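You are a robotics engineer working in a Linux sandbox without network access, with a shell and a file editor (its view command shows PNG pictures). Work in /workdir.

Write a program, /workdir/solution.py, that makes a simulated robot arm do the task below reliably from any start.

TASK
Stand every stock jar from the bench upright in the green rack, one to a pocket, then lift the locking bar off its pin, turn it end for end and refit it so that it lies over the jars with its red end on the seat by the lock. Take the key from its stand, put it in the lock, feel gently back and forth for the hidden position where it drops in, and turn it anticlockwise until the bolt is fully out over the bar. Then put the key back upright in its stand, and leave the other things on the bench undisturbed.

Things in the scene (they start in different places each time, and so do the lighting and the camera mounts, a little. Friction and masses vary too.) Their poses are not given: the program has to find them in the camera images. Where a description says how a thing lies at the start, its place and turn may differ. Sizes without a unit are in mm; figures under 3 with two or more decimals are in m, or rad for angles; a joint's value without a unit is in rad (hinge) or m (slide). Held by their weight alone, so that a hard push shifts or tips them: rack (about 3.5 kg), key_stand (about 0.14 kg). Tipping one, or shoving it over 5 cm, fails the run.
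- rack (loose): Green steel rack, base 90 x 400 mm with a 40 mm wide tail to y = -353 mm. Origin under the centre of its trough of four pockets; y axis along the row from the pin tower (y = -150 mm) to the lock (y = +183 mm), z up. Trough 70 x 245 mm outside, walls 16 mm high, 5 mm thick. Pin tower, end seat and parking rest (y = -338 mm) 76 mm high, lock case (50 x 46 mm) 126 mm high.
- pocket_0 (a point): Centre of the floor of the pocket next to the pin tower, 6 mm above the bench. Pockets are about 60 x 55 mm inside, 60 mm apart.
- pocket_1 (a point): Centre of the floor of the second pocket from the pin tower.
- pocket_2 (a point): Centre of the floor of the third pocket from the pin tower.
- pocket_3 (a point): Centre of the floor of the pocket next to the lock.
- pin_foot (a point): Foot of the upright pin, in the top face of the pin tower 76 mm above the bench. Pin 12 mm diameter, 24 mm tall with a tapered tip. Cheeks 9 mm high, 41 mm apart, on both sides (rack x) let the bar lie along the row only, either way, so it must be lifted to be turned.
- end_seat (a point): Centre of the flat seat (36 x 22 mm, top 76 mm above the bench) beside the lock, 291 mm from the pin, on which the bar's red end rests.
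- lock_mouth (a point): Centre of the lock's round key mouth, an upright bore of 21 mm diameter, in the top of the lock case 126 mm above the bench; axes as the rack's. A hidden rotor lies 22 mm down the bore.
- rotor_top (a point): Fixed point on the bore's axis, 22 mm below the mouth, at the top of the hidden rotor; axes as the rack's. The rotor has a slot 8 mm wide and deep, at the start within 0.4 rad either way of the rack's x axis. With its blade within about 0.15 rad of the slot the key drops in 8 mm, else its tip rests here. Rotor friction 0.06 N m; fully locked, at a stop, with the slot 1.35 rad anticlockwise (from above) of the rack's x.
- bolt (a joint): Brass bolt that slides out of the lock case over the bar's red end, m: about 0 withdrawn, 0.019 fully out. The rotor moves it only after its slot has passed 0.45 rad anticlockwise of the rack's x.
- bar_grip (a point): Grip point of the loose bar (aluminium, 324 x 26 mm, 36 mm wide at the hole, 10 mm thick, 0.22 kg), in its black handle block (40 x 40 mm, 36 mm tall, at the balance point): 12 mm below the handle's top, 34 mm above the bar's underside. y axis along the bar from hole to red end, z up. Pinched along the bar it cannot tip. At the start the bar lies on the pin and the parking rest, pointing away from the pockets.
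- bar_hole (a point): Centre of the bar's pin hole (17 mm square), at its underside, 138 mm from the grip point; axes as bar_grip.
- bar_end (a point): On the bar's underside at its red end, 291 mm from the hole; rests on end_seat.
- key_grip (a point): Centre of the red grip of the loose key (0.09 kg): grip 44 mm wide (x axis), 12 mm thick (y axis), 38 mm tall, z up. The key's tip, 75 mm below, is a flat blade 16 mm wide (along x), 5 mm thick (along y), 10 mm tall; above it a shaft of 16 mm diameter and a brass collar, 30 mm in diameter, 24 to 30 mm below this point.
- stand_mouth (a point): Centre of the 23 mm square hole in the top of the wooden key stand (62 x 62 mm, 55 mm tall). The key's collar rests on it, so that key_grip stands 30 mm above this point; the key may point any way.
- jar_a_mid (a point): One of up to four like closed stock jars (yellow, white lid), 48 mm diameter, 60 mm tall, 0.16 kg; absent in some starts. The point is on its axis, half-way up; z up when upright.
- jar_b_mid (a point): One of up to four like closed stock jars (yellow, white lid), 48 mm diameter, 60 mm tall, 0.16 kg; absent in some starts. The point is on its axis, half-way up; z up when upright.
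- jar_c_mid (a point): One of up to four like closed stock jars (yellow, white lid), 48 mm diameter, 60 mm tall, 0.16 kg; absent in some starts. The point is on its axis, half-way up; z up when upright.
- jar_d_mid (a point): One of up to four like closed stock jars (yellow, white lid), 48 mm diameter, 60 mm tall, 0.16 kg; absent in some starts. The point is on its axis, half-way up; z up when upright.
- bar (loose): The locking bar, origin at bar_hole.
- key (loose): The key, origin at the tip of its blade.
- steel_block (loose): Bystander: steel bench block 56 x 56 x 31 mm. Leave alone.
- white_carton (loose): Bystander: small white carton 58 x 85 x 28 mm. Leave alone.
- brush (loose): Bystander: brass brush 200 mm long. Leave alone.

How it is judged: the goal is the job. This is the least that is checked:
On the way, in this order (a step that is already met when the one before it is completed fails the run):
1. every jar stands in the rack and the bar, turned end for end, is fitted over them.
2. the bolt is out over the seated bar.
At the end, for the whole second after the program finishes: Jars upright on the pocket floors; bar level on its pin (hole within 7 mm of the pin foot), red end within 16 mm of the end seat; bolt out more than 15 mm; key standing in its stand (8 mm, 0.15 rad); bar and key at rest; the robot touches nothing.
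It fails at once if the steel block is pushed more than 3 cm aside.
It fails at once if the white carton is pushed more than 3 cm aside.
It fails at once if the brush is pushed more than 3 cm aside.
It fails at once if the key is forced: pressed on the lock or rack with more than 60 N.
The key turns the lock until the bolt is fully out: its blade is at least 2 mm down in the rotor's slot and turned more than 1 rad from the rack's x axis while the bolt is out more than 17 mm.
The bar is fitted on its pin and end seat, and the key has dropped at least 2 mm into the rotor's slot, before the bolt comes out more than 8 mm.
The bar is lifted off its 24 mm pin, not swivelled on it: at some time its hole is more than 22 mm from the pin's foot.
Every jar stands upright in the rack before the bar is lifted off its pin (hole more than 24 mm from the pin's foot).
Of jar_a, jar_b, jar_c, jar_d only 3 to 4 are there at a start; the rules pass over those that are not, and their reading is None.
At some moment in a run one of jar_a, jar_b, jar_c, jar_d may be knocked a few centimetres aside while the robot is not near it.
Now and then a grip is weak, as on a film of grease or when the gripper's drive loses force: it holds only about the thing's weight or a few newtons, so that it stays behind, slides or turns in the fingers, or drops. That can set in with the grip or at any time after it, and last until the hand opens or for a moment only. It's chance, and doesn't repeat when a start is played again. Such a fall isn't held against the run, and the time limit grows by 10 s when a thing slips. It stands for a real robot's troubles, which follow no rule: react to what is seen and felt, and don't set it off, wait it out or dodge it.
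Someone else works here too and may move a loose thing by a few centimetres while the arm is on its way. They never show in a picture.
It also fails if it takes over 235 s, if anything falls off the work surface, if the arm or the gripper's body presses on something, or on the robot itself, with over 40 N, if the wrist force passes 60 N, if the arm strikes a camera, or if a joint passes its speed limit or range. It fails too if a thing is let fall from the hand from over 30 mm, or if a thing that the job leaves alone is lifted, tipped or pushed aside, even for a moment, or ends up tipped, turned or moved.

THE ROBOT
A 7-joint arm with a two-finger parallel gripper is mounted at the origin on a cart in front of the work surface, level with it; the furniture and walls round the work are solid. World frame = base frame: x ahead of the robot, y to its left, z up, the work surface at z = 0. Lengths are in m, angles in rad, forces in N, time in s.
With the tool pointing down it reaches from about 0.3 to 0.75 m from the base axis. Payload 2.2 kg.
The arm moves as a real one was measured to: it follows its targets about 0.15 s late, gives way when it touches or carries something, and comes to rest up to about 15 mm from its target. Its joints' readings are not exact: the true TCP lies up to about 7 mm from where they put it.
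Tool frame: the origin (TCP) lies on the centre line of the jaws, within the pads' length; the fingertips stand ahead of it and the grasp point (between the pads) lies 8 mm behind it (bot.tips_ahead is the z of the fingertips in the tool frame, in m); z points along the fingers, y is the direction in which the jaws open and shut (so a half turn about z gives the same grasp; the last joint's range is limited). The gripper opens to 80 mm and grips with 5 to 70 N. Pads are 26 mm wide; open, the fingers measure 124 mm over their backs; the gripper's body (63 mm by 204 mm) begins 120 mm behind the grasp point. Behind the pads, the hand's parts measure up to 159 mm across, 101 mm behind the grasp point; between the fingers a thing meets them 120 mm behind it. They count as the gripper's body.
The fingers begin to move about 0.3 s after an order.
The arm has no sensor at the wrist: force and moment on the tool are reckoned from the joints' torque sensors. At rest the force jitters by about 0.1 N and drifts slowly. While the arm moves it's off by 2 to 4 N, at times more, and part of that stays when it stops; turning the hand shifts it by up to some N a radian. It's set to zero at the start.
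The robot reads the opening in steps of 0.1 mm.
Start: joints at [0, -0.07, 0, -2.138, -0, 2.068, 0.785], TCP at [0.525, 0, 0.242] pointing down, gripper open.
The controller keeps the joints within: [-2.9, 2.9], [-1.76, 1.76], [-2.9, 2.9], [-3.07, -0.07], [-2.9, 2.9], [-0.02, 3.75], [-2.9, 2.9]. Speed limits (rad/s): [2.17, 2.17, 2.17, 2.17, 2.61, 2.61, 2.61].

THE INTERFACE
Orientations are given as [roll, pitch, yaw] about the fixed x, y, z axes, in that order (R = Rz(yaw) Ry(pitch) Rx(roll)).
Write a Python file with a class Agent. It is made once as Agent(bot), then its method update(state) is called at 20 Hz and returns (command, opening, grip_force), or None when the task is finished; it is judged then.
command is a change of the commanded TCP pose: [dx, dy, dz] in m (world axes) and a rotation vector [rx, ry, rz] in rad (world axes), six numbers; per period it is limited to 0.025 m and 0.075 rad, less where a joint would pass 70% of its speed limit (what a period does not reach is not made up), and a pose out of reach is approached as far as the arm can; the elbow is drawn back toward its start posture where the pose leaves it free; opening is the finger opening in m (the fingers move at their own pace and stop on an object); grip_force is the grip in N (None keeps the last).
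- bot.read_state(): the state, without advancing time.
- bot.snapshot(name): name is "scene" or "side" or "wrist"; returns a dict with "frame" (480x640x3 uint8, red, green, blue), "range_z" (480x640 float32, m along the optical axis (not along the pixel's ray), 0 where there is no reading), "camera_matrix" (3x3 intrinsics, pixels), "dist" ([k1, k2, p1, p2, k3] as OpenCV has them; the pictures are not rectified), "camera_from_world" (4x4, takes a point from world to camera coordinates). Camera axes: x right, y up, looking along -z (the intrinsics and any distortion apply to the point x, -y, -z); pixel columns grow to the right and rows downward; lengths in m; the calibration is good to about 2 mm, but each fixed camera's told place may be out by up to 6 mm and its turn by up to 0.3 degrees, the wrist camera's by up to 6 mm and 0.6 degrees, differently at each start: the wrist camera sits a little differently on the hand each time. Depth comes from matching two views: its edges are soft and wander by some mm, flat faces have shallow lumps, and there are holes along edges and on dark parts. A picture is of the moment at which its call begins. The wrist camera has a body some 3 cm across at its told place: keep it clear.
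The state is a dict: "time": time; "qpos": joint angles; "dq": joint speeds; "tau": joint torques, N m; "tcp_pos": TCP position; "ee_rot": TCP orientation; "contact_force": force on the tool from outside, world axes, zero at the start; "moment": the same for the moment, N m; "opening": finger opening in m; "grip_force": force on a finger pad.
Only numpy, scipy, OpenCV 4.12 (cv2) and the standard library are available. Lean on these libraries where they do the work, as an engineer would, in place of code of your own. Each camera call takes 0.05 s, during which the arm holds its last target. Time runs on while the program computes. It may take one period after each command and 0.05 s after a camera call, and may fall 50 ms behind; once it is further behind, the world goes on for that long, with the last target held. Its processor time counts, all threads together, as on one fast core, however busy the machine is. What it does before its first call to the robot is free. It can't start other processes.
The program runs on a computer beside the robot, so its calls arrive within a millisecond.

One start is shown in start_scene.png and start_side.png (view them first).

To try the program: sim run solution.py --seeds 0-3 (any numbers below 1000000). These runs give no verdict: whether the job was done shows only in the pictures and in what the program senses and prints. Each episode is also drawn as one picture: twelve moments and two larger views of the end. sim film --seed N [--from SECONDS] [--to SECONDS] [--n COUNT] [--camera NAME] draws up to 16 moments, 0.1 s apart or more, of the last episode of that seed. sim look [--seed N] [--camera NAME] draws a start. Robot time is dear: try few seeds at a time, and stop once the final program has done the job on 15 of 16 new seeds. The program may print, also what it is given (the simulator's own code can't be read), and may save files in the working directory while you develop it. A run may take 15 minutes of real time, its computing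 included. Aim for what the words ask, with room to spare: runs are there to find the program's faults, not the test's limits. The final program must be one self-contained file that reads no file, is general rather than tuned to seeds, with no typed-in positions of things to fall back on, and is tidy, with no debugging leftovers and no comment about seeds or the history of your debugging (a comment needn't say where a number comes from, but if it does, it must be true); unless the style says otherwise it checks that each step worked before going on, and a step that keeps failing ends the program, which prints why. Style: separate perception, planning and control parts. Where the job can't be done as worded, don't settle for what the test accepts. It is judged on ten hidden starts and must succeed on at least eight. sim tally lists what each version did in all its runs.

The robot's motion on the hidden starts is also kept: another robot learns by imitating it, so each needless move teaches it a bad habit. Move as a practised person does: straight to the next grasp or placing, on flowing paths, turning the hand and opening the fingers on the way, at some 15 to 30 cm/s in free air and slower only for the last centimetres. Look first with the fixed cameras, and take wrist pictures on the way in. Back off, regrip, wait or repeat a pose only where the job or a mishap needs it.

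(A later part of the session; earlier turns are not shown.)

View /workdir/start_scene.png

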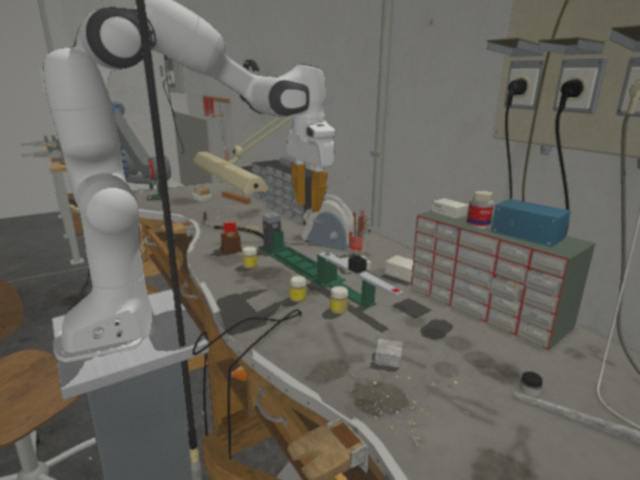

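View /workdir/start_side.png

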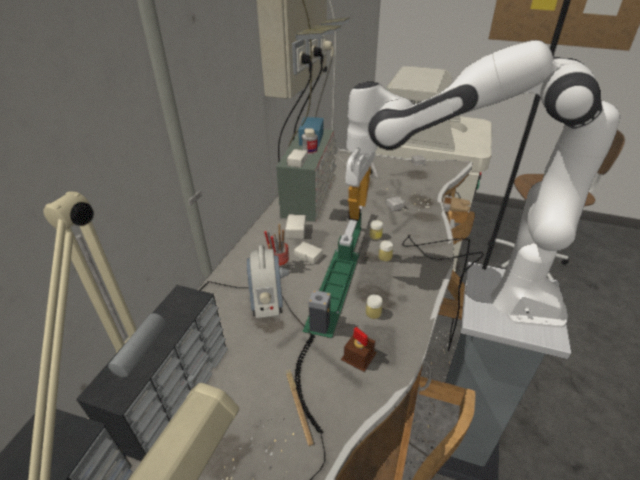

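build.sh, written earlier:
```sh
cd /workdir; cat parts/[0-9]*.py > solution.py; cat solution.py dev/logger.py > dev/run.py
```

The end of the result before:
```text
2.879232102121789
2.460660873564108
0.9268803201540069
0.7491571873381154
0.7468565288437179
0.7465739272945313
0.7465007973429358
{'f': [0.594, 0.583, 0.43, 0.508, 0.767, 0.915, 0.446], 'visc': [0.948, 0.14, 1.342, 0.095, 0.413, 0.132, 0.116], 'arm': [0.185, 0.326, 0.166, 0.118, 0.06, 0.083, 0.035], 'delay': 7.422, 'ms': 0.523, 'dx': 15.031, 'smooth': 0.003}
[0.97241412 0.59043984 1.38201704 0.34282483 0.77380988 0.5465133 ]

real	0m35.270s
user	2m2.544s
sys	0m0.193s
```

```bash
cd /workdir; python3 - <<'E'
s=open('parts/4a_arm.py').read()
s=s.replace("LAG = 0.07","LAG = 0.1").replace("[5.0, 7.0, 6.0, 6.0, 3.5, 2.5, 1.8]","[5.0, 6.0, 6.0, 5.0, 3.4, 2.1, 1.1]").replace("[37.0, 37.0, 37.0,","[15.0, 15.0, 15.0,").replace("{3: 5.0, 4: 3.0, 6: 2.7}","{3: 2.7, 4: 1.6, 6: 1.4}").replace("[0.45, 0.6, 0.4, 0.7, 0.6, 0.8, 0.33]","[0.5, 0.5, 0.35, 0.45, 0.65, 0.8, 0.38]")
s=s.replace("self.push += 0.5 * (np.tanh(to_joints @ (0.1 * velocity + error) / 0.003) - self.push)","self.push += self.PR * (np.tanh(to_joints @ (velocity / self.PV + error / self.PE)) - self.push)")
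s=s.replace("    LAG =","    PR, PV, PE, CALM = 0.5, 0.03, 0.003, 0.1\n    LAG =").replace("norm(velocity[:3]) / 0.1","norm(velocity[:3]) / self.CALM")
open('parts/4a_arm.py','w').write(s)
E
cat > dev/servo.py <<'E'
import sys
from util import *
from armsim import Sim
from multiprocessing import Pool
for f in ('0_head','3a_path','4a_arm'): exec(open(f'parts/{f}.py').read())
class C: joint_offsets=np.zeros(7)
KW=pickle.load(open('data/arm.pkl','rb'))
def run(kw,fs=1,dd=0,show=False):
    for k,v in kw.items(): setattr(Arm,k,v)
    np.random.seed(0); s=Sim(**dict(KW,f=KW['f']*fs,delay=KW['delay']+dd)); a=Arm(s.state(),C); L=[]; t=.1; ends=[]; looks=[]
    cur=a.path.goal
    for g in [(.47,.15,.035,1.57),(.59,.09,.04,1.57),(.45,-.25,.035,1.57),(.58,-.28,.1,0),(.55,.35,.08,.6),(.6,.2,.17,0)]:
        z=max(cur[2],g[2]+.075)+.015
        u=Stroke(rise(z-cur[2]),t); h=Stroke([g[0]-cur[0],g[1]-cur[1],0,0,0,g[3]-cur[5]],t+.35); d=Stroke(rise(g[2]+.02-z),h.end-.35); e=Stroke(rise(-.02),d.end-.1,speed=.04)
        a.path.add(u,h,d,e); t=e.end+.7; cur=a.path.goal; ends.append((d.end+.15,e.end+.3)); looks.append(h.end-.45)
    while s.t<t:
        a.extra_lead=0
        if looks and s.t>looks[0]: looks.pop(0); s.step(np.zeros(6))
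        elif looks and s.t+.05>looks[0]: a.extra_lead=.025
        a.sense(s.state()); c=a.command(); L.append(np.r_[s.t,a.stance-a.path.at(s.t-a.LAG),c]); s.step(c)
    L=np.array(L); m=np.any([(L[:,0]>x)&(L[:,0]<y) for x,y in ends],0)
    fine=np.sqrt((L[m,1:7]**2).mean(0))*1000; rough=np.sqrt((np.diff(L[:,1:4],axis=0)**2).mean())*1000
    if show:
        print(fs,dd,'fine rms',fine.round(1),'max',(abs(L[m,1:7]).max(0)*1000).round(1),'all',(abs(L[:,1:4]).max()*1000).round(1),rough)
        plot([('pos',L[:,0],L[:,1:4]*1000),('rot',L[:,0],np.clip(L[:,4:7]*1000,-30,30)),('cmd',L[:,0],L[:,7:10]*1000),('fine',L[:,0],m)],'pics/a.png')
    return np.linalg.norm(fine*[1,1,.6,.12,.12,.1])+2*rough
def cost(kw): return np.mean([run(kw,*v) for v in ((.8,1),(1.3,0))])
if __name__=='__main__':
    best=dict(LAG=.11,GAIN=.2,INTEGRAL_GAIN=3,DAMPING_GAIN=0.,PR=.5,PV=.03,PE=.008,CALM=.1); step=dict(LAG=.01,GAIN=.12,INTEGRAL_GAIN=.8,DAMPING_GAIN=.015); bc=cost(best); print(bc); rng=np.random.default_rng(0)
    with Pool(4) as p:
        for it in range(16):
            c=[{k:(v+step[k]*rng.normal() if k in step else v*np.exp(.35*rng.normal())) if rng.random()<.5 else v for k,v in best.items()} for _ in range(12)]
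            for x in c: x['PR']=min(x['PR'],1)
            r=p.map(cost,c); i=np.argmin(r)
            if r[i]<bc: bc,best=r[i],c[i]; print(round(bc,3),{k:round(v,4) for k,v in best.items()})
    for v in ((.6,0),(1.6,0),(1,2),(1,0)): run(best,*v,show=True)
E
time OMP_NUM_THREADS=1 python3 dev/servo.py
```

View /workdir/pics/a.png

```text
2.7276735324882715
2.532 {'LAG': 0.1034, 'GAIN': 0.0596, 'INTEGRAL_GAIN': 2.6033, 'DAMPING_GAIN': -0.0039, 'PR': np.float64(0.7937), 'PV': np.float64(0.0139), 'PE': 0.008, 'CALM': 0.1}
2.408 {'LAG': 0.1034, 'GAIN': 0.0596, 'INTEGRAL_GAIN': 3.9211, 'DAMPING_GAIN': 0.0121, 'PR': np.float64(0.7937), 'PV': np.float64(0.0139), 'PE': 0.008, 'CALM': 0.1}
2.187 {'LAG': 0.1034, 'GAIN': 0.0808, 'INTEGRAL_GAIN': 3.6892, 'DAMPING_GAIN': 0.0223, 'PR': np.float64(0.7937), 'PV': np.float64(0.0094), 'PE': 0.008, 'CALM': np.float64(0.0961)}
1.845 {'LAG': 0.1162, 'GAIN': 0.1776, 'INTEGRAL_GAIN': 3.6892, 'DAMPING_GAIN': 0.0223, 'PR': np.float64(0.7937), 'PV': np.float64(0.0098), 'PE': np.float64(0.0067), 'CALM': np.float64(0.0961)}
1.702 {'LAG': 0.1295, 'GAIN': 0.1595, 'INTEGRAL_GAIN': 3.6056, 'DAMPING_GAIN': 0.0223, 'PR': np.float64(0.7937), 'PV': np.float64(0.0098), 'PE': np.float64(0.0067), 'CALM': np.float64(0.0961)}
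1.614 {'LAG': 0.1295, 'GAIN': 0.1595, 'INTEGRAL_GAIN': 3.6056, 'DAMPING_GAIN': 0.0352, 'PR': np.float64(0.7937), 'PV': np.float64(0.0098), 'PE': np.float64(0.0064), 'CALM': np.float64(0.0961)}
1.599 {'LAG': 0.1253, 'GAIN': 0.1595, 'INTEGRAL_GAIN': 3.6056, 'DAMPING_GAIN': 0.0352, 'PR': np.float64(0.7937), 'PV': np.float64(0.0098), 'PE': np.float64(0.0059), 'CALM': np.float64(0.0961)}
1.584 {'LAG': 0.1253, 'GAIN': 0.1595, 'INTEGRAL_GAIN': 3.6056, 'DAMPING_GAIN': 0.0352, 'PR': np.float64(0.7937), 'PV': np.float64(0.0069), 'PE': np.float64(0.0059), 'CALM': np.float64(0.0846)}
1.567 {'LAG': 0.1253, 'GAIN': 0.1595, 'INTEGRAL_GAIN': 3.6056, 'DAMPING_GAIN': 0.0414, 'PR': 1, 'PV': np.float64(0.0052), 'PE': np.float64(0.0064), 'CALM': np.float64(0.0846)}
1.559 {'LAG': 0.1253, 'GAIN': 0.1595, 'INTEGRAL_GAIN': 3.6056, 'DAMPING_GAIN': 0.0414, 'PR': np.float64(0.9405), 'PV': np.float64(0.0052), 'PE': np.float64(0.0047), 'CALM': np.float64(0.0846)}
0.6 0 fine rms [0.5 0.6 0.6 2.1 2.3 1.9] max [1.3 1.3 2.3 7.4 5.5 4.3] all 4.6 0.3631755584233835
1.6 0 fine rms [0.8 0.5 0.5 2.9 2.7 3.9] max [ 2.9  1.4  1.4  7.8 10.3 10. ] all 8.0 0.5179035933121514
1 2 fine rms [0.5 0.5 0.6 1.8 1.1 2. ] max [1.5 1.6 1.9 4.  3.4 4.5] all 5.7 0.46151833762238037
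1 0 fine rms [0.5 0.4 0.5 1.9 1.1 2.5] max [1.1 1.  1.9 4.2 3.2 7.1] all 4.1 0.3243103897323124

real	4m1.436s
user	13m58.816s
sys	0m0.227s
```

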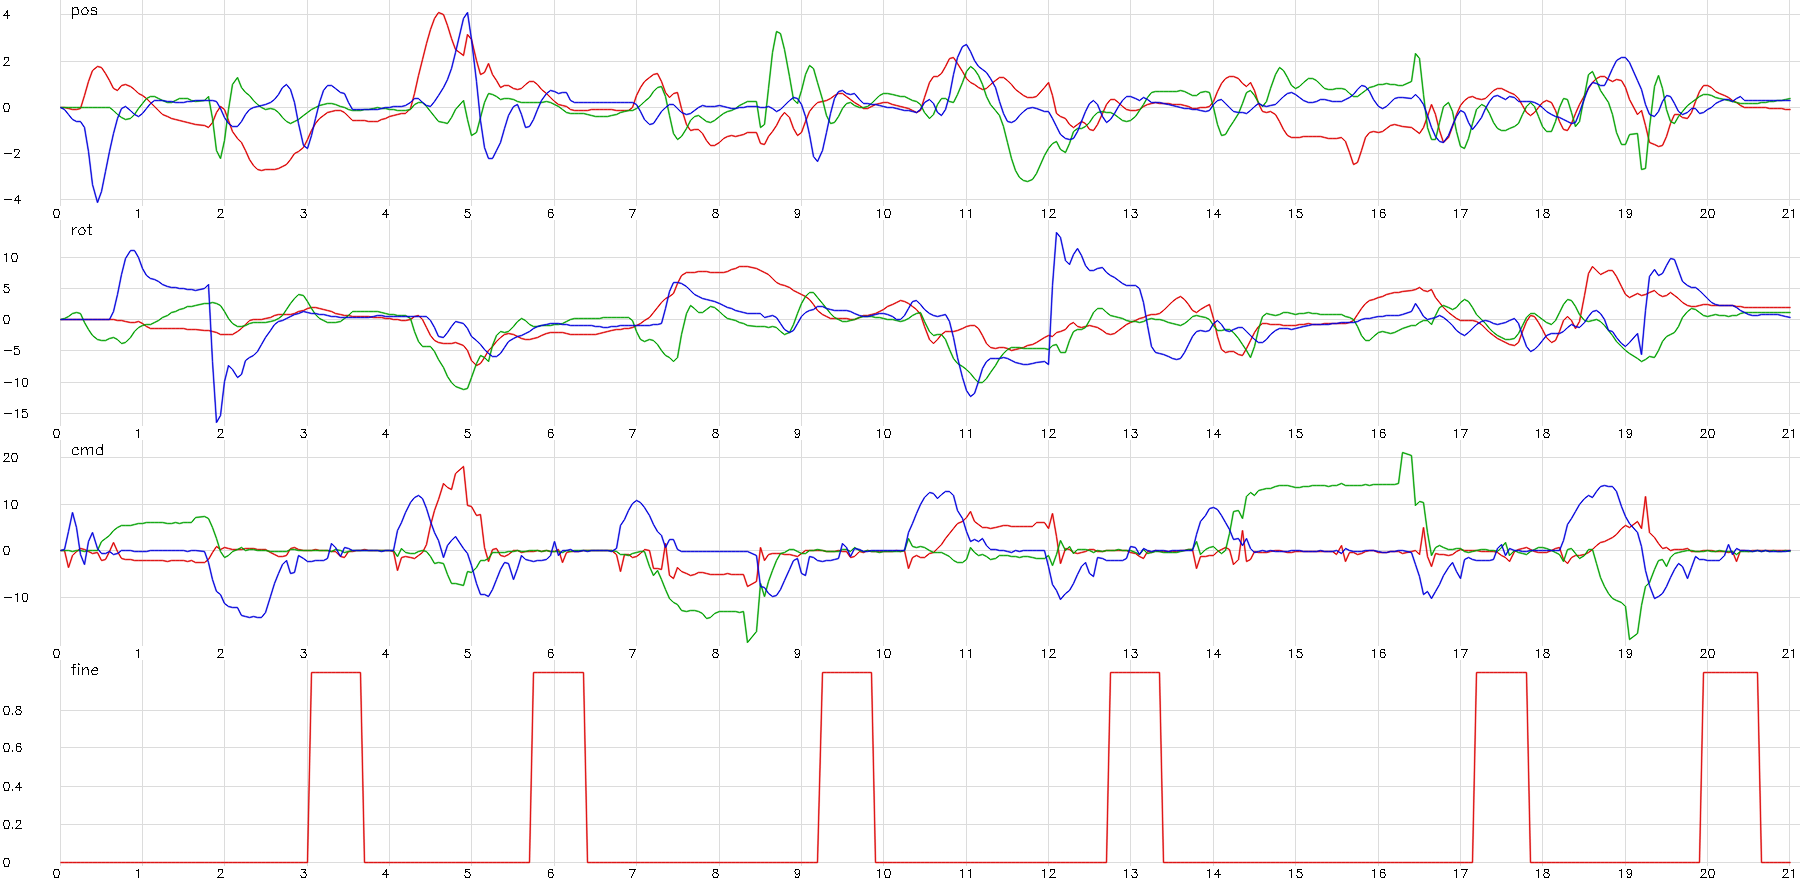

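```bash
cd /workdir; python3 - <<'E'
s=open('parts/4a_arm.py').read()
s=s.replace("    PR, PV, PE, CALM = 0.5, 0.03, 0.003, 0.1\n","").replace("LAG = 0.1\n","LAG = 0.125\n").replace("0.7, 3.5, 0.07","0.12, 3.3, 0.025").replace("self.PR","0.8").replace("self.PV","0.008").replace("self.PE","0.007").replace("self.CALM","0.09")
open('parts/4a_arm.py','w').write(s)
E
cat > dev/shots.py <<'E'
import sys
from pt import *
log,shots,fits=load(sys.argv[1]); a,b=(float(x) for x in sys.argv[2:4]); ims=[]
SH=dict(RACK=RACK,JAR=JAR,BAR=BAR,KEY=KEY,STAND=STAND)
for i,s in enumerate(shots):
    t=s['state']['time']
    if a<=t<=b and (s['name']=='wrist' or 'all' in sys.argv):
        F=[f for f in fits if f[0]==i]; im=s['frame'][...,::-1].copy(); print('t %.2f'%t,s['name'])
        for _,n,guess,f,vp,hand in F:
            if f is None: print('   ',n,None); continue
            f=Fit(*f); print('   ',n,'good' if f.good else 'BAD',f.pose[:3,3]*1000,'d',twist_between(guess,f.pose)*1000,'sup %.2f stray %.2f hol %.2f'%f[1:4],f.spread[:2]*1000)
            if s['name']=='wrist': overlay(View(s,Lens(s,2),vp),[(SH[n],f.pose)],im)
        cv2.putText(im,'%.2f'%t,(5,20),0,.7,(0,255,255),2); ims.append(im)
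if ims: tile(ims[:12],'pics/b.png')
E
python3 dev/pl.py last 31 37 >/dev/null; python3 dev/shots.py last 13 40
```

View /workdir/pics/a.png

View /workdir/pics/b.png

```text
t 13.33 wrist
    RACK good [588.06  76.8    0.33] d [-1.33  0.09  0.17 -0.01  0.01  1.38] sup 0.72 stray 0.00 hol 0.00 [0.17 0.74]
    JAR good [554.35 -64.41 157.49] d [ 0.05  0.03 -0.08 -0.59 -0.11 -0.  ] sup 0.99 stray 0.00 hol 0.01 [0.24 0.25]
t 15.53 wrist
    JAR good [584.7  -13.    36.42] d [-0.07 -0.53 -0.07 -7.23  4.83 -0.03] sup 0.98 stray 0.00 hol 0.09 [0.25 0.23]
t 16.48 wrist
    RACK good [588.81  77.35   0.41] d [ 0.75  0.55  0.08  0.02 -0.01 -2.22] sup 0.51 stray 0.00 hol 0.00 [0.18 0.58]
    BAR good [ 574.47 -210.74  110.55] d [ 0.17 -0.46  0.12  0.22  0.21  4.7 ] sup 0.98 stray 0.00 hol 0.00 [0.3 0.4]
t 17.03 wrist
    RACK good [589.13  77.35   0.38] d [ 0.32  0.   -0.03 -0.12 -0.04 -0.35] sup 0.48 stray 0.00 hol 0.02 [0.29 0.58]
    BAR good [ 574.37 -210.82  110.59] d [-0.32 -0.1   0.05  0.54  3.57 -3.2 ] sup 0.97 stray 0.00 hol 0.00 [0.19 0.28]
t 20.48 wrist
    RACK good [587.82  77.05   0.55] d [-1.3  -0.3   0.17  0.12  0.05  1.89] sup 0.80 stray 0.00 hol 0.02 [0.11 0.48]
    BAR good [583.59   1.84 184.17] d [ 0.51 -0.67 -0.17  1.7  -0.11 -3.17] sup 1.00 stray 0.00 hol 0.04 [0.21 0.3 ]
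t 21.08 wrist
    RACK good [587.68  76.47   0.29] d [-0.15 -0.58 -0.26 -0.07 -0.03 -1.36] sup 0.86 stray 0.01 hol 0.00 [0.17 0.3 ]
    BAR good [582.69  68.85 173.19] d [-0.03 -0.01  0.01  0.07  1.14 -0.35] sup 0.99 stray 0.00 hol 0.02 [0.21 0.29]
t 23.68 wrist
    BAR good [588.01  65.07 110.5 ] d [-0.03  1.95  0.09 -0.19  5.48  1.  ] sup 0.90 stray 0.00 hol 0.01 [0.3  0.27]
t 25.38 wrist
    STAND good [614.9  360.91  55.49] d [  3.09  -3.26   0.81  -0.01  -0.03 -40.93] sup 1.00 stray 0.00 hol 0.00 [0.21 0.2 ]
    KEY good [615.07 361.04  84.81] d [ 0.87  1.54 -0.68  1.25 -0.62  9.08] sup 1.00 stray 0.00 hol 0.00 [0.43 0.21]
t 25.93 wrist
    STAND good [614.89 360.51  55.79] d [-0.01 -0.39  0.3   0.04  0.02 -0.44] sup 1.00 stray 0.00 hol 0.00 [0.2 0.3]
    KEY good [614.52 361.    84.95] d [-1.78 -0.98 -0.15 -1.88 -1.96 -2.8 ] sup 1.00 stray 0.00 hol 0.00 [0.5  0.19]
t 27.53 wrist
    RACK good [587.47  77.07   0.65] d [-0.2   0.6   0.35  0.04 -0.1   1.9 ] sup 0.68 stray 0.00 hol 0.03 [0.19 0.36]
    KEY good [613.53 357.05 186.81] d [ 1.76  1.42  1.32 -0.82  0.91  0.04] sup 1.00 stray 0.00 hol 0.07 [0.3  0.21]
t 28.13 wrist
    RACK good [587.61  77.32   0.32] d [ 0.14  0.25 -0.33  0.03 -0.01 -0.08] sup 0.59 stray 0.00 hol 0.02 [0.18 0.3 ]
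    KEY good [594.55 258.45 217.46] d [ 0.04 -0.07  0.04 -0.15  1.96 -0.04] sup 1.00 stray 0.00 hol 0.00 [0.31 0.2 ]
t 30.68 wrist
    RACK good [588.    77.27   0.64] d [ 0.39 -0.05  0.32  0.1  -0.06 -0.87] sup 0.59 stray 0.00 hol 0.00 [0.18 0.32]
    KEY good [596.23 261.45 207.43] d [-0.02 -0.04  0.   -0.06  0.62  0.03] sup 0.85 stray 0.01 hol 0.00 [0.32 0.21]
```

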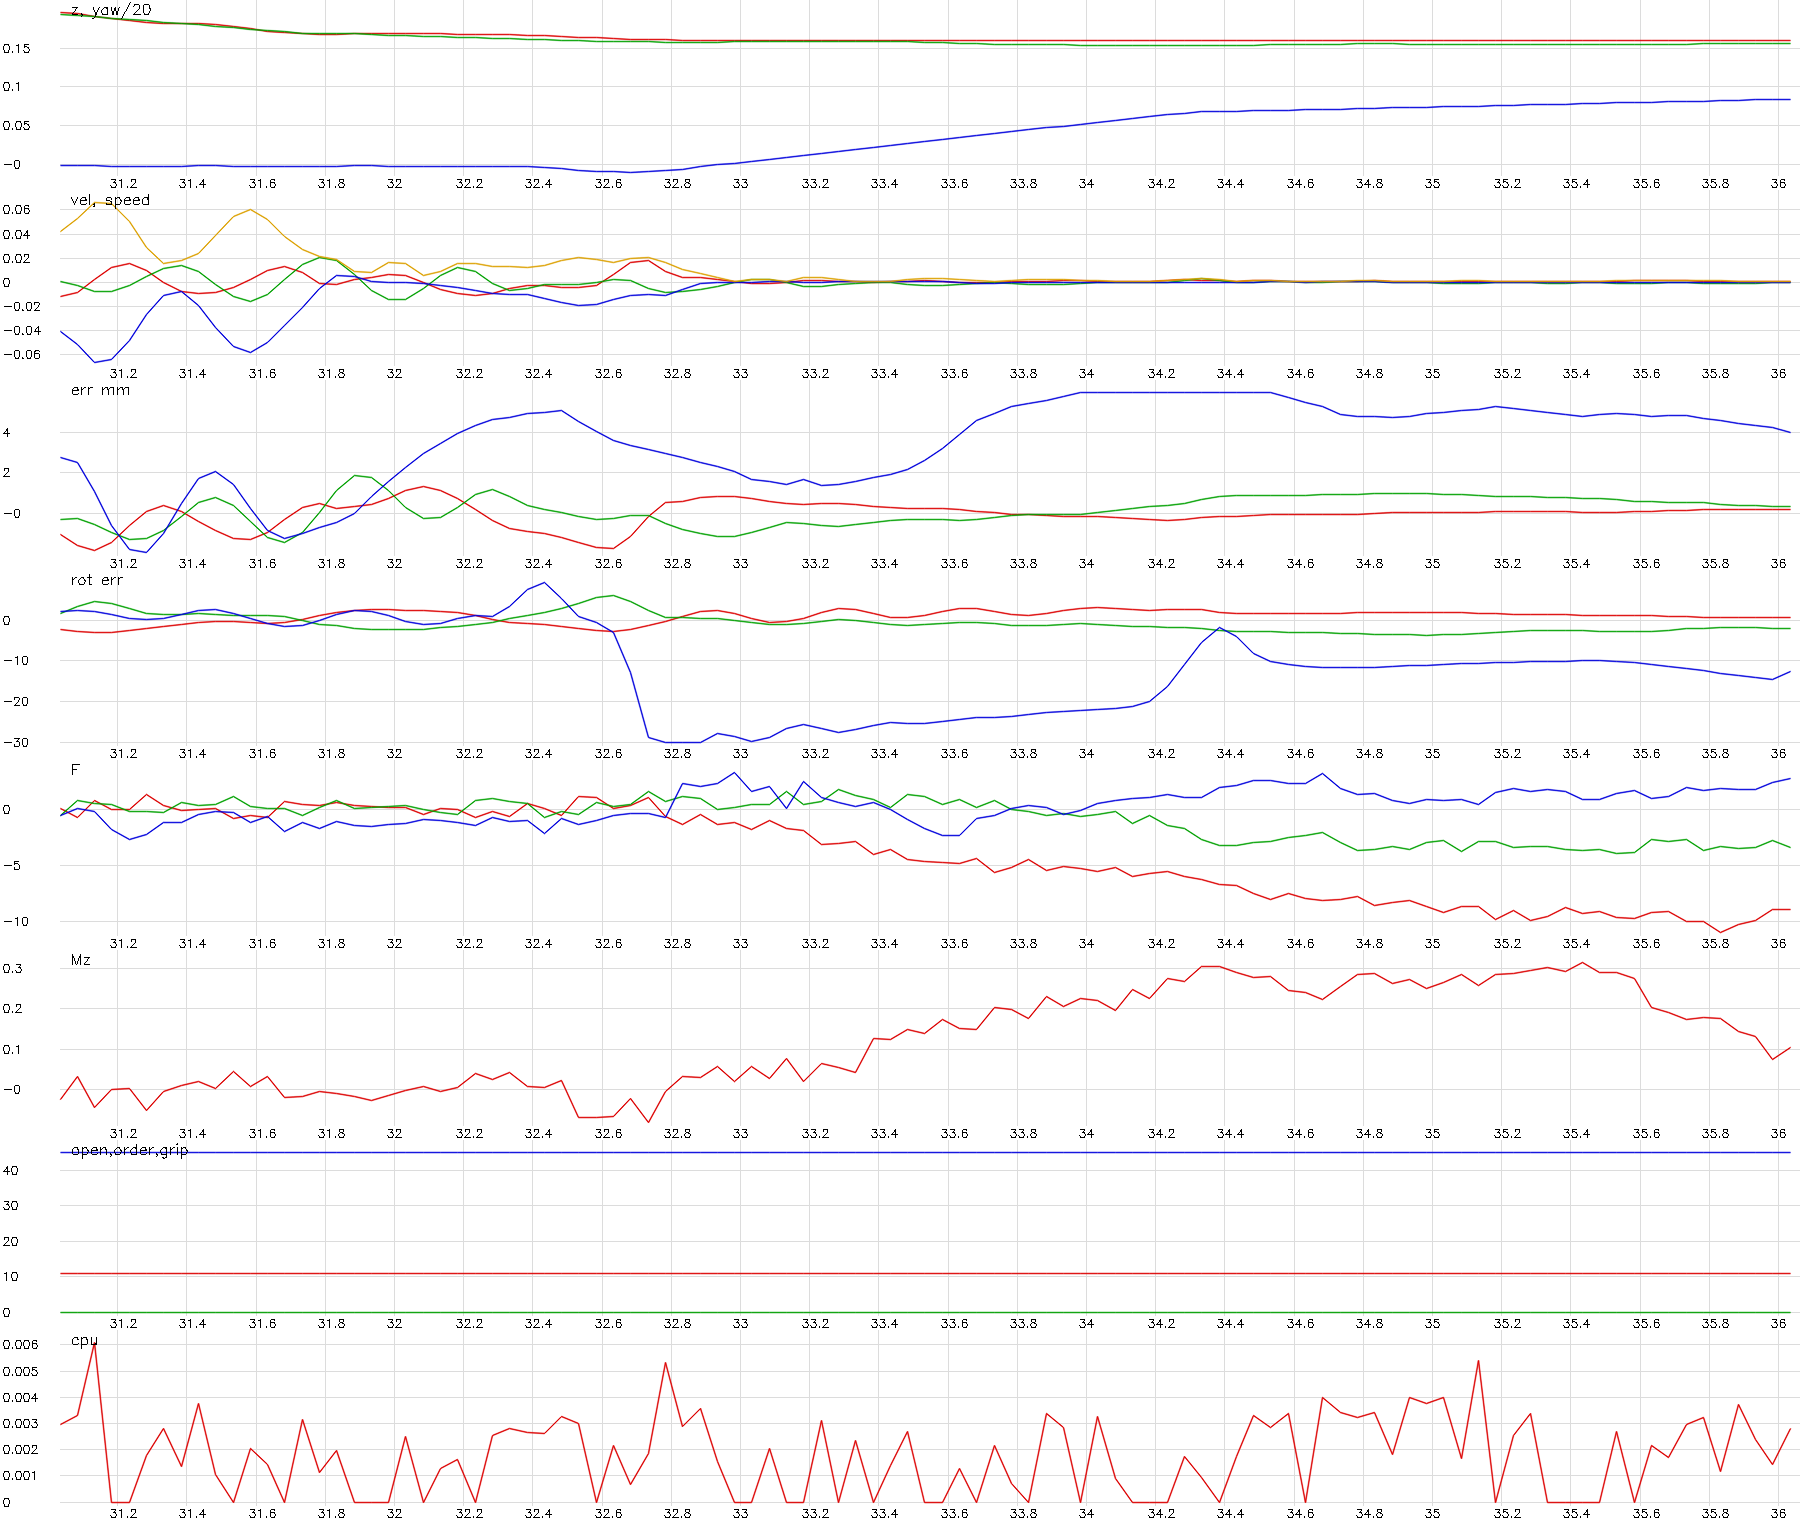

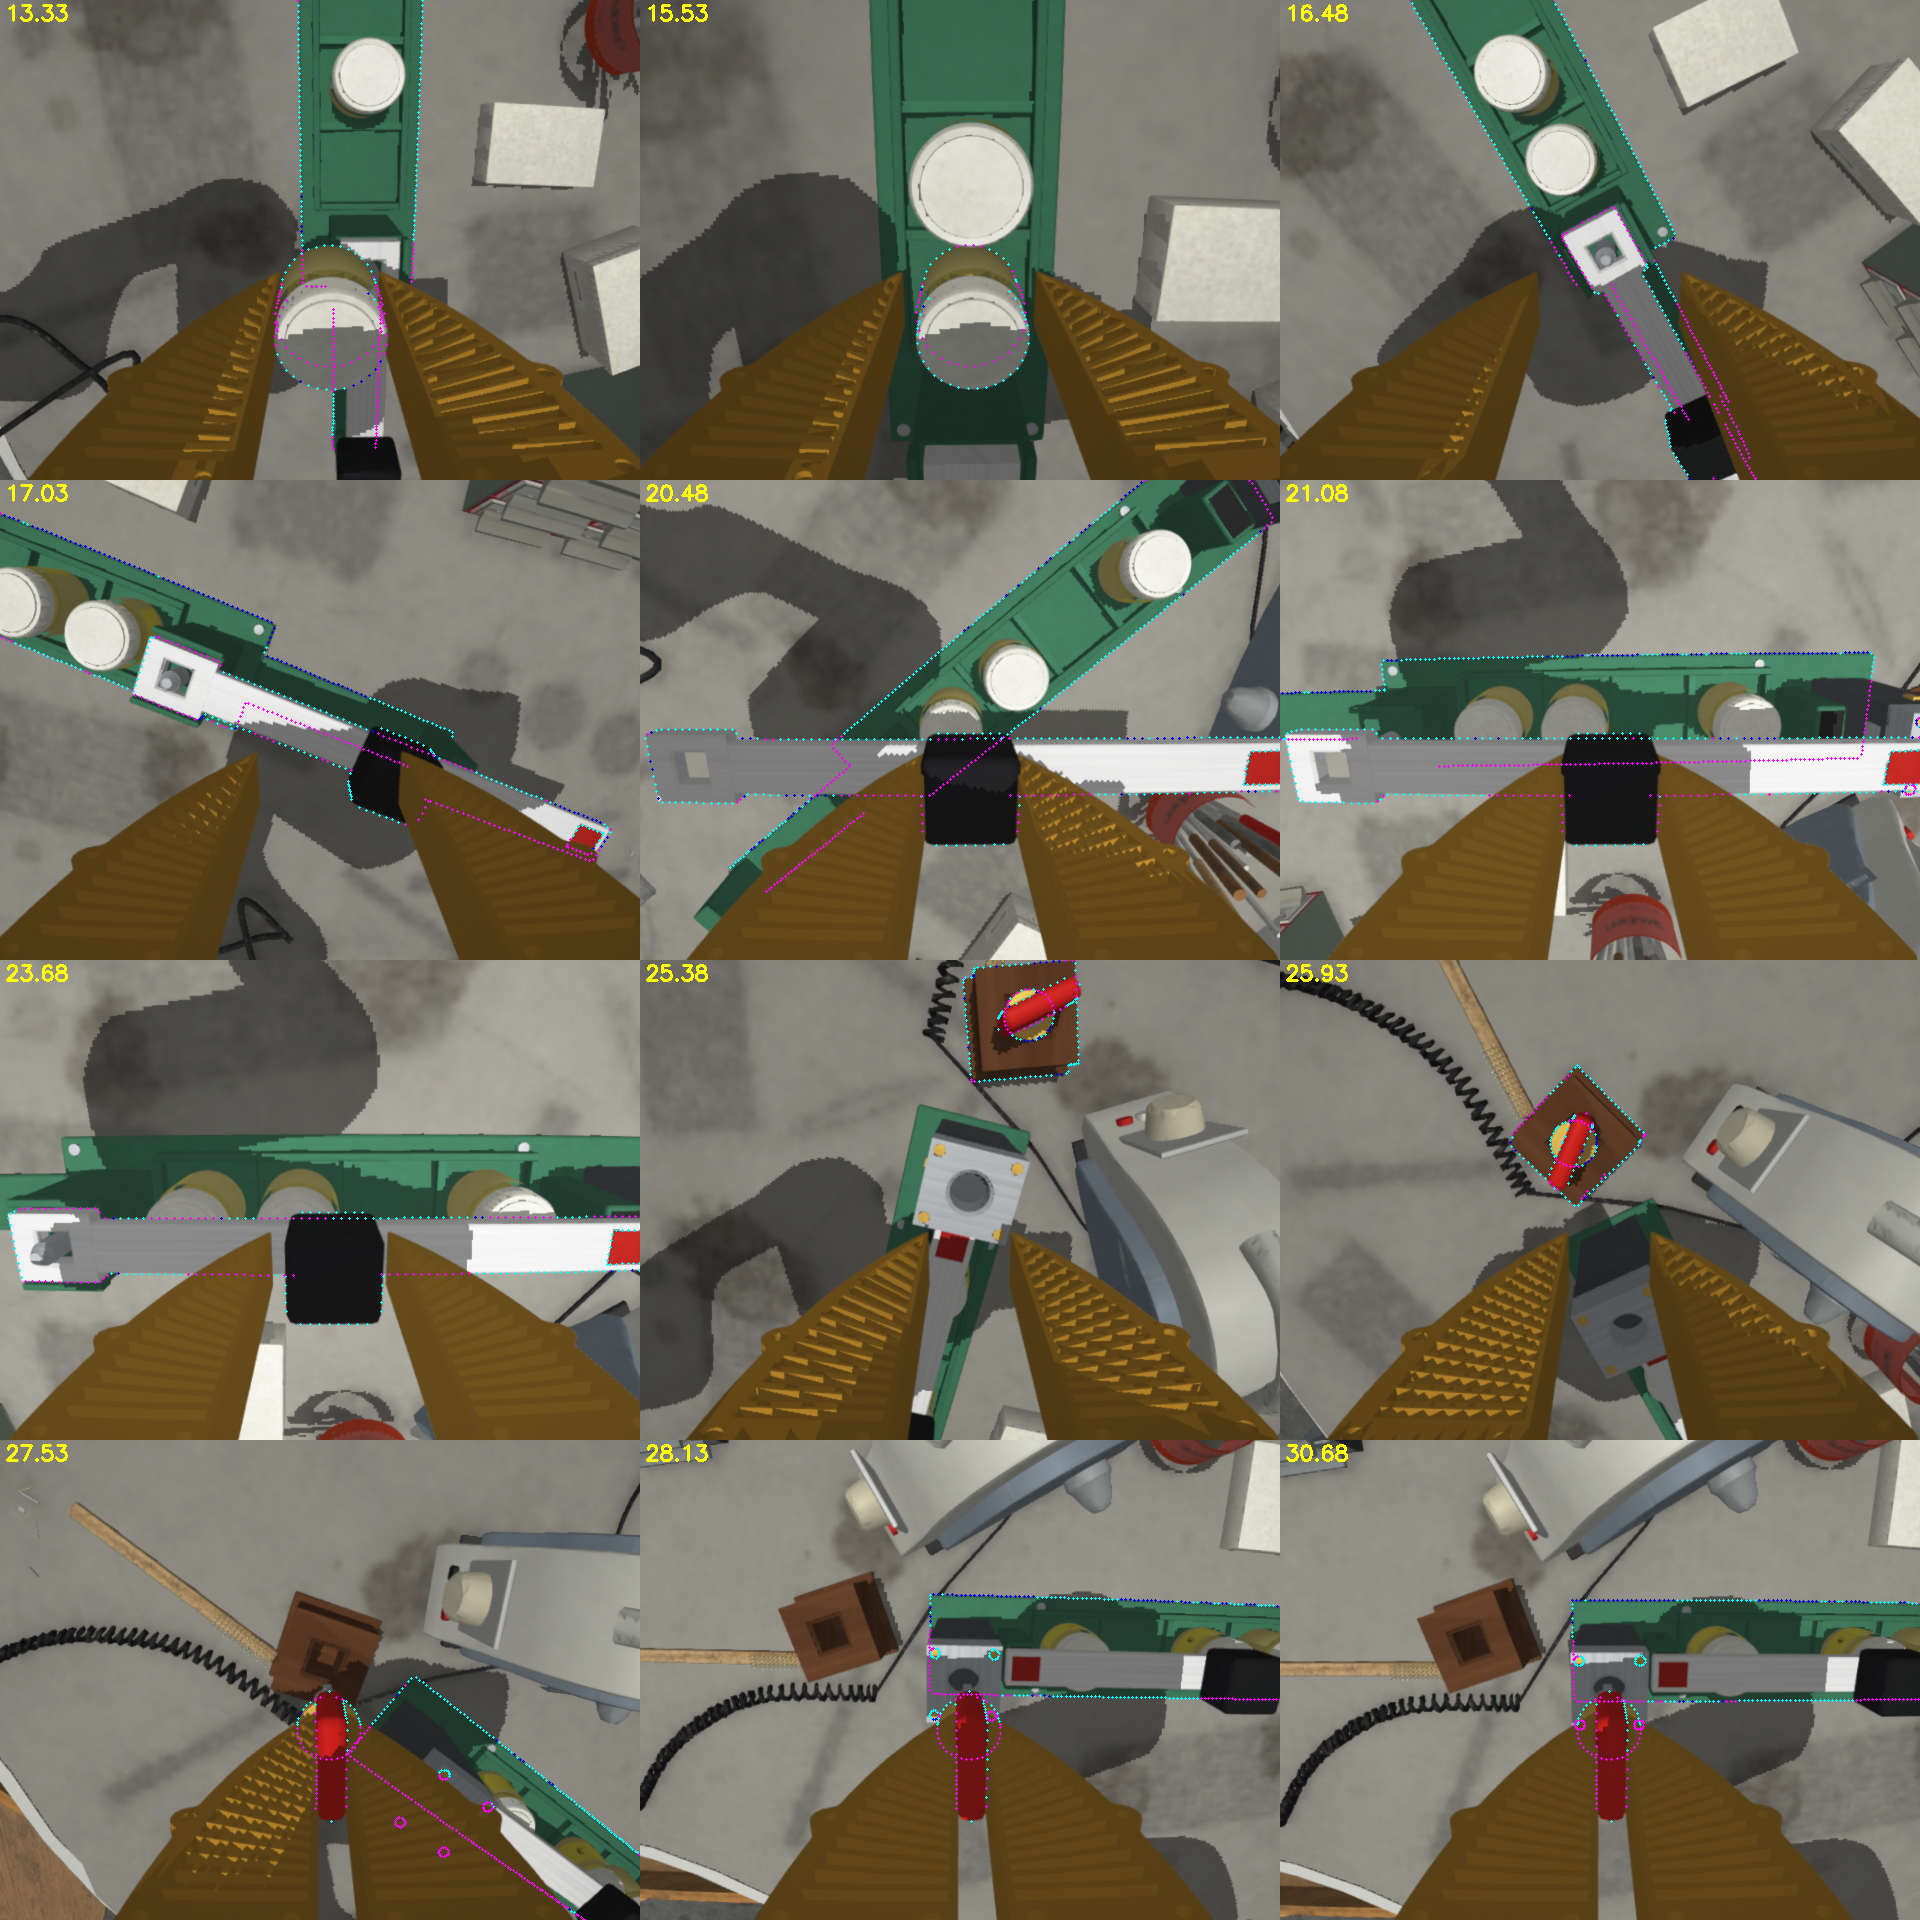

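```bash
cd /workdir; python3 - <<'E'
def sub(f,a,b):
    s=open(f).read(); assert a in s,a; open(f,'w').write(s.replace(a,b))
sub('parts/1_shapes.py','''        self.sparse_skin = thinned(self.skin, 300)
''','''        self.sparse_skin = thinned(self.skin, 300)
        self.flesh = self.sparse_skin - 0.0015 * thinned(gradient, 300)  # safely inside the thing
''')
sub('parts/1_shapes.py','0.4, 1.35, 0.19','0.4, 1.35, 0.25')
sub('parts/2a_view.py','shape.sparse_skin','shape.flesh')
sub('parts/2b_find.py','shape.sparse_skin','shape.flesh')
sub('parts/5_job.py','stop + 0.2, 0.2,','stop + 0.35, 0.35,')
sub('parts/5_job.py','stop - 0.12','stop - 0.08')
sub('parts/3b_plan.py','up, across = Stroke(rise(cruise - start[2]), time), Stroke(delta, time, bow=bow)\n    down = Stroke(rise(goal[2] - cruise), time)','up, across = Stroke(rise(cruise - start[2]), time, LIFT_SPEED), Stroke(delta, time, bow=bow)\n    down = Stroke(rise(goal[2] - cruise), time, LIFT_SPEED)')
sub('parts/3a_path.py','SPEED, ACCELERATION = 0.28, 0.75 ','SPEED, LIFT_SPEED, ACCELERATION = 0.27, 0.18, 0.65')
E
sh dev/build.sh; sed -i 's/^_TMAX=170/_TMAX=50/' dev/run.py; sim run dev/run.py --seeds 0; python3 dev/pl.py last;  python3 dev/shots.py last 27 50
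```

View /workdir/pics/a.png

View /workdir/pics/b.png

```text
seed 0: ran (37.04 s, 0.09 s of it while the program computed)
  peaks (forces smoothed over 0.04 s; joint_speed as a share of its limit): {'wrist_N': 11.08, 'joint_speed': 0.63}
  printed:
    35.7 s: the job is done
    /workdir/data/run_70098.pkl
seed 0 drawn, picture: /workdir/pics/film_12_0.png
1 run
0.00  | 0.24 pick_jar/travel/wait | 0.89 pick_jar/travel/look | 0.94 pick_jar/travel/wait | 1.44 pick_jar/travel/look | 1.49 pick_jar/take/wait | 2.49 place_jar/travel/wait | 2.99 place_jar/travel/look | 3.04 place_jar/lower/wait_for_path/wait | 3.44 place_jar/lower/wait | 4.04 place_jar/wait_until_open/wait | 4.59 place_jar/look | 4.64 pick_jar/travel/wait | 5.14 pick_jar/travel/look | 5.19 pick_jar/travel/wait | 5.69 pick_jar/travel/look | 5.74 pick_jar/take/wait | 6.74 place_jar/travel/wait | 7.24 place_jar/travel/look | 7.29 place_jar/lower/wait_for_path/wait | 7.69 place_jar/lower/wait | 8.34 place_jar/wait_until_open/wait | 8.89 place_jar/look | 8.94 pick_jar/travel/wait | 10.04 pick_jar/travel/look | 10.09 pick_jar/travel/wait | 10.59 pick_jar/travel/look | 10.64 pick_jar/take/wait | 11.59 place_jar/travel/wait | 12.34 place_jar/travel/look | 12.39 place_jar/travel/wait | 12.89 place_jar/travel/look | 12.94 place_jar/lower/wait_for_path/wait | 13.44 place_jar/lower/wait | 14.04 place_jar/wait_until_open/wait | 14.59 place_jar/look | 14.64 pick_bar/travel/wait | 15.64 pick_bar/travel/look | 15.69 pick_bar/travel/wait | 16.19 pick_bar/travel/look | 16.24 pick_bar/take/wait | 17.19 fit_bar/travel/wait | 19.69 fit_bar/travel/look | 19.74 fit_bar/travel/wait | 20.29 fit_bar/travel/look | 20.34 fit_bar/lower/wait_for_path/wait | 20.49 fit_bar/lower/wait | 21.64 fit_bar/wait_until_open/wait | 22.09 fit_bar/look | 22.14 pick_key/travel/wait | 23.84 pick_key/travel/look | 23.89 pick_key/travel/wait | 24.39 pick_key/travel/look | 24.44 pick_key/take/wait | 25.49 insert_key/travel/wait | 26.14 insert_key/travel/look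 | 26.19 insert_key/travel/wait | 26.74 insert_key/travel/look | 26.79 insert_key/lower/wait_for_path/wait | 26.94 insert_key/lower/wait | 28.24 feel_for_slot/press | 28.69 turn_key/press | 31.54 return_key/travel/wait | 31.89 return_key/travel/look | 31.94 return_key/travel/wait | 32.34 return_key/travel/look | 32.39 return_key/lower/wait_for_path/wait | 32.64 return_key/lower/wait | 34.44 return_key/wait_until_open/wait | 34.89 return_key/look | 34.94 wait | 35.74  | t 31.94 wrist
    STAND good [615.03 361.02  55.84] d [ 0.27 -0.16  0.1   0.   -0.04  3.03] sup 0.92 stray 0.04 hol 0.03 [0.21 0.26]
    KEY good [598.03 259.64 184.02] d [-0.08 -0.09 -0.1   0.29 -0.11  0.05] sup 0.47 stray 0.03 hol 0.00 [0.4  0.24]
t 32.39 wrist
    STAND good [614.45 360.9   55.5 ] d [-0.58 -0.13 -0.34 -0.06  0.01 -1.09] sup 0.93 stray 0.04 hol 0.06 [0.26 0.21]
    KEY good [606.69 317.1  207.41] d [-0.05  0.1   0.06 -0.32 -0.13 -0.02] sup 1.00 stray 0.00 hol 0.00 [0.31 0.23]
t 34.94 wrist
    KEY good [614.56 361.78  84.72] d [ 0.6  -5.63 -0.    0.07  1.13 -6.71] sup 0.94 stray 0.01 hol 0.00 [0.32 0.2 ]
```

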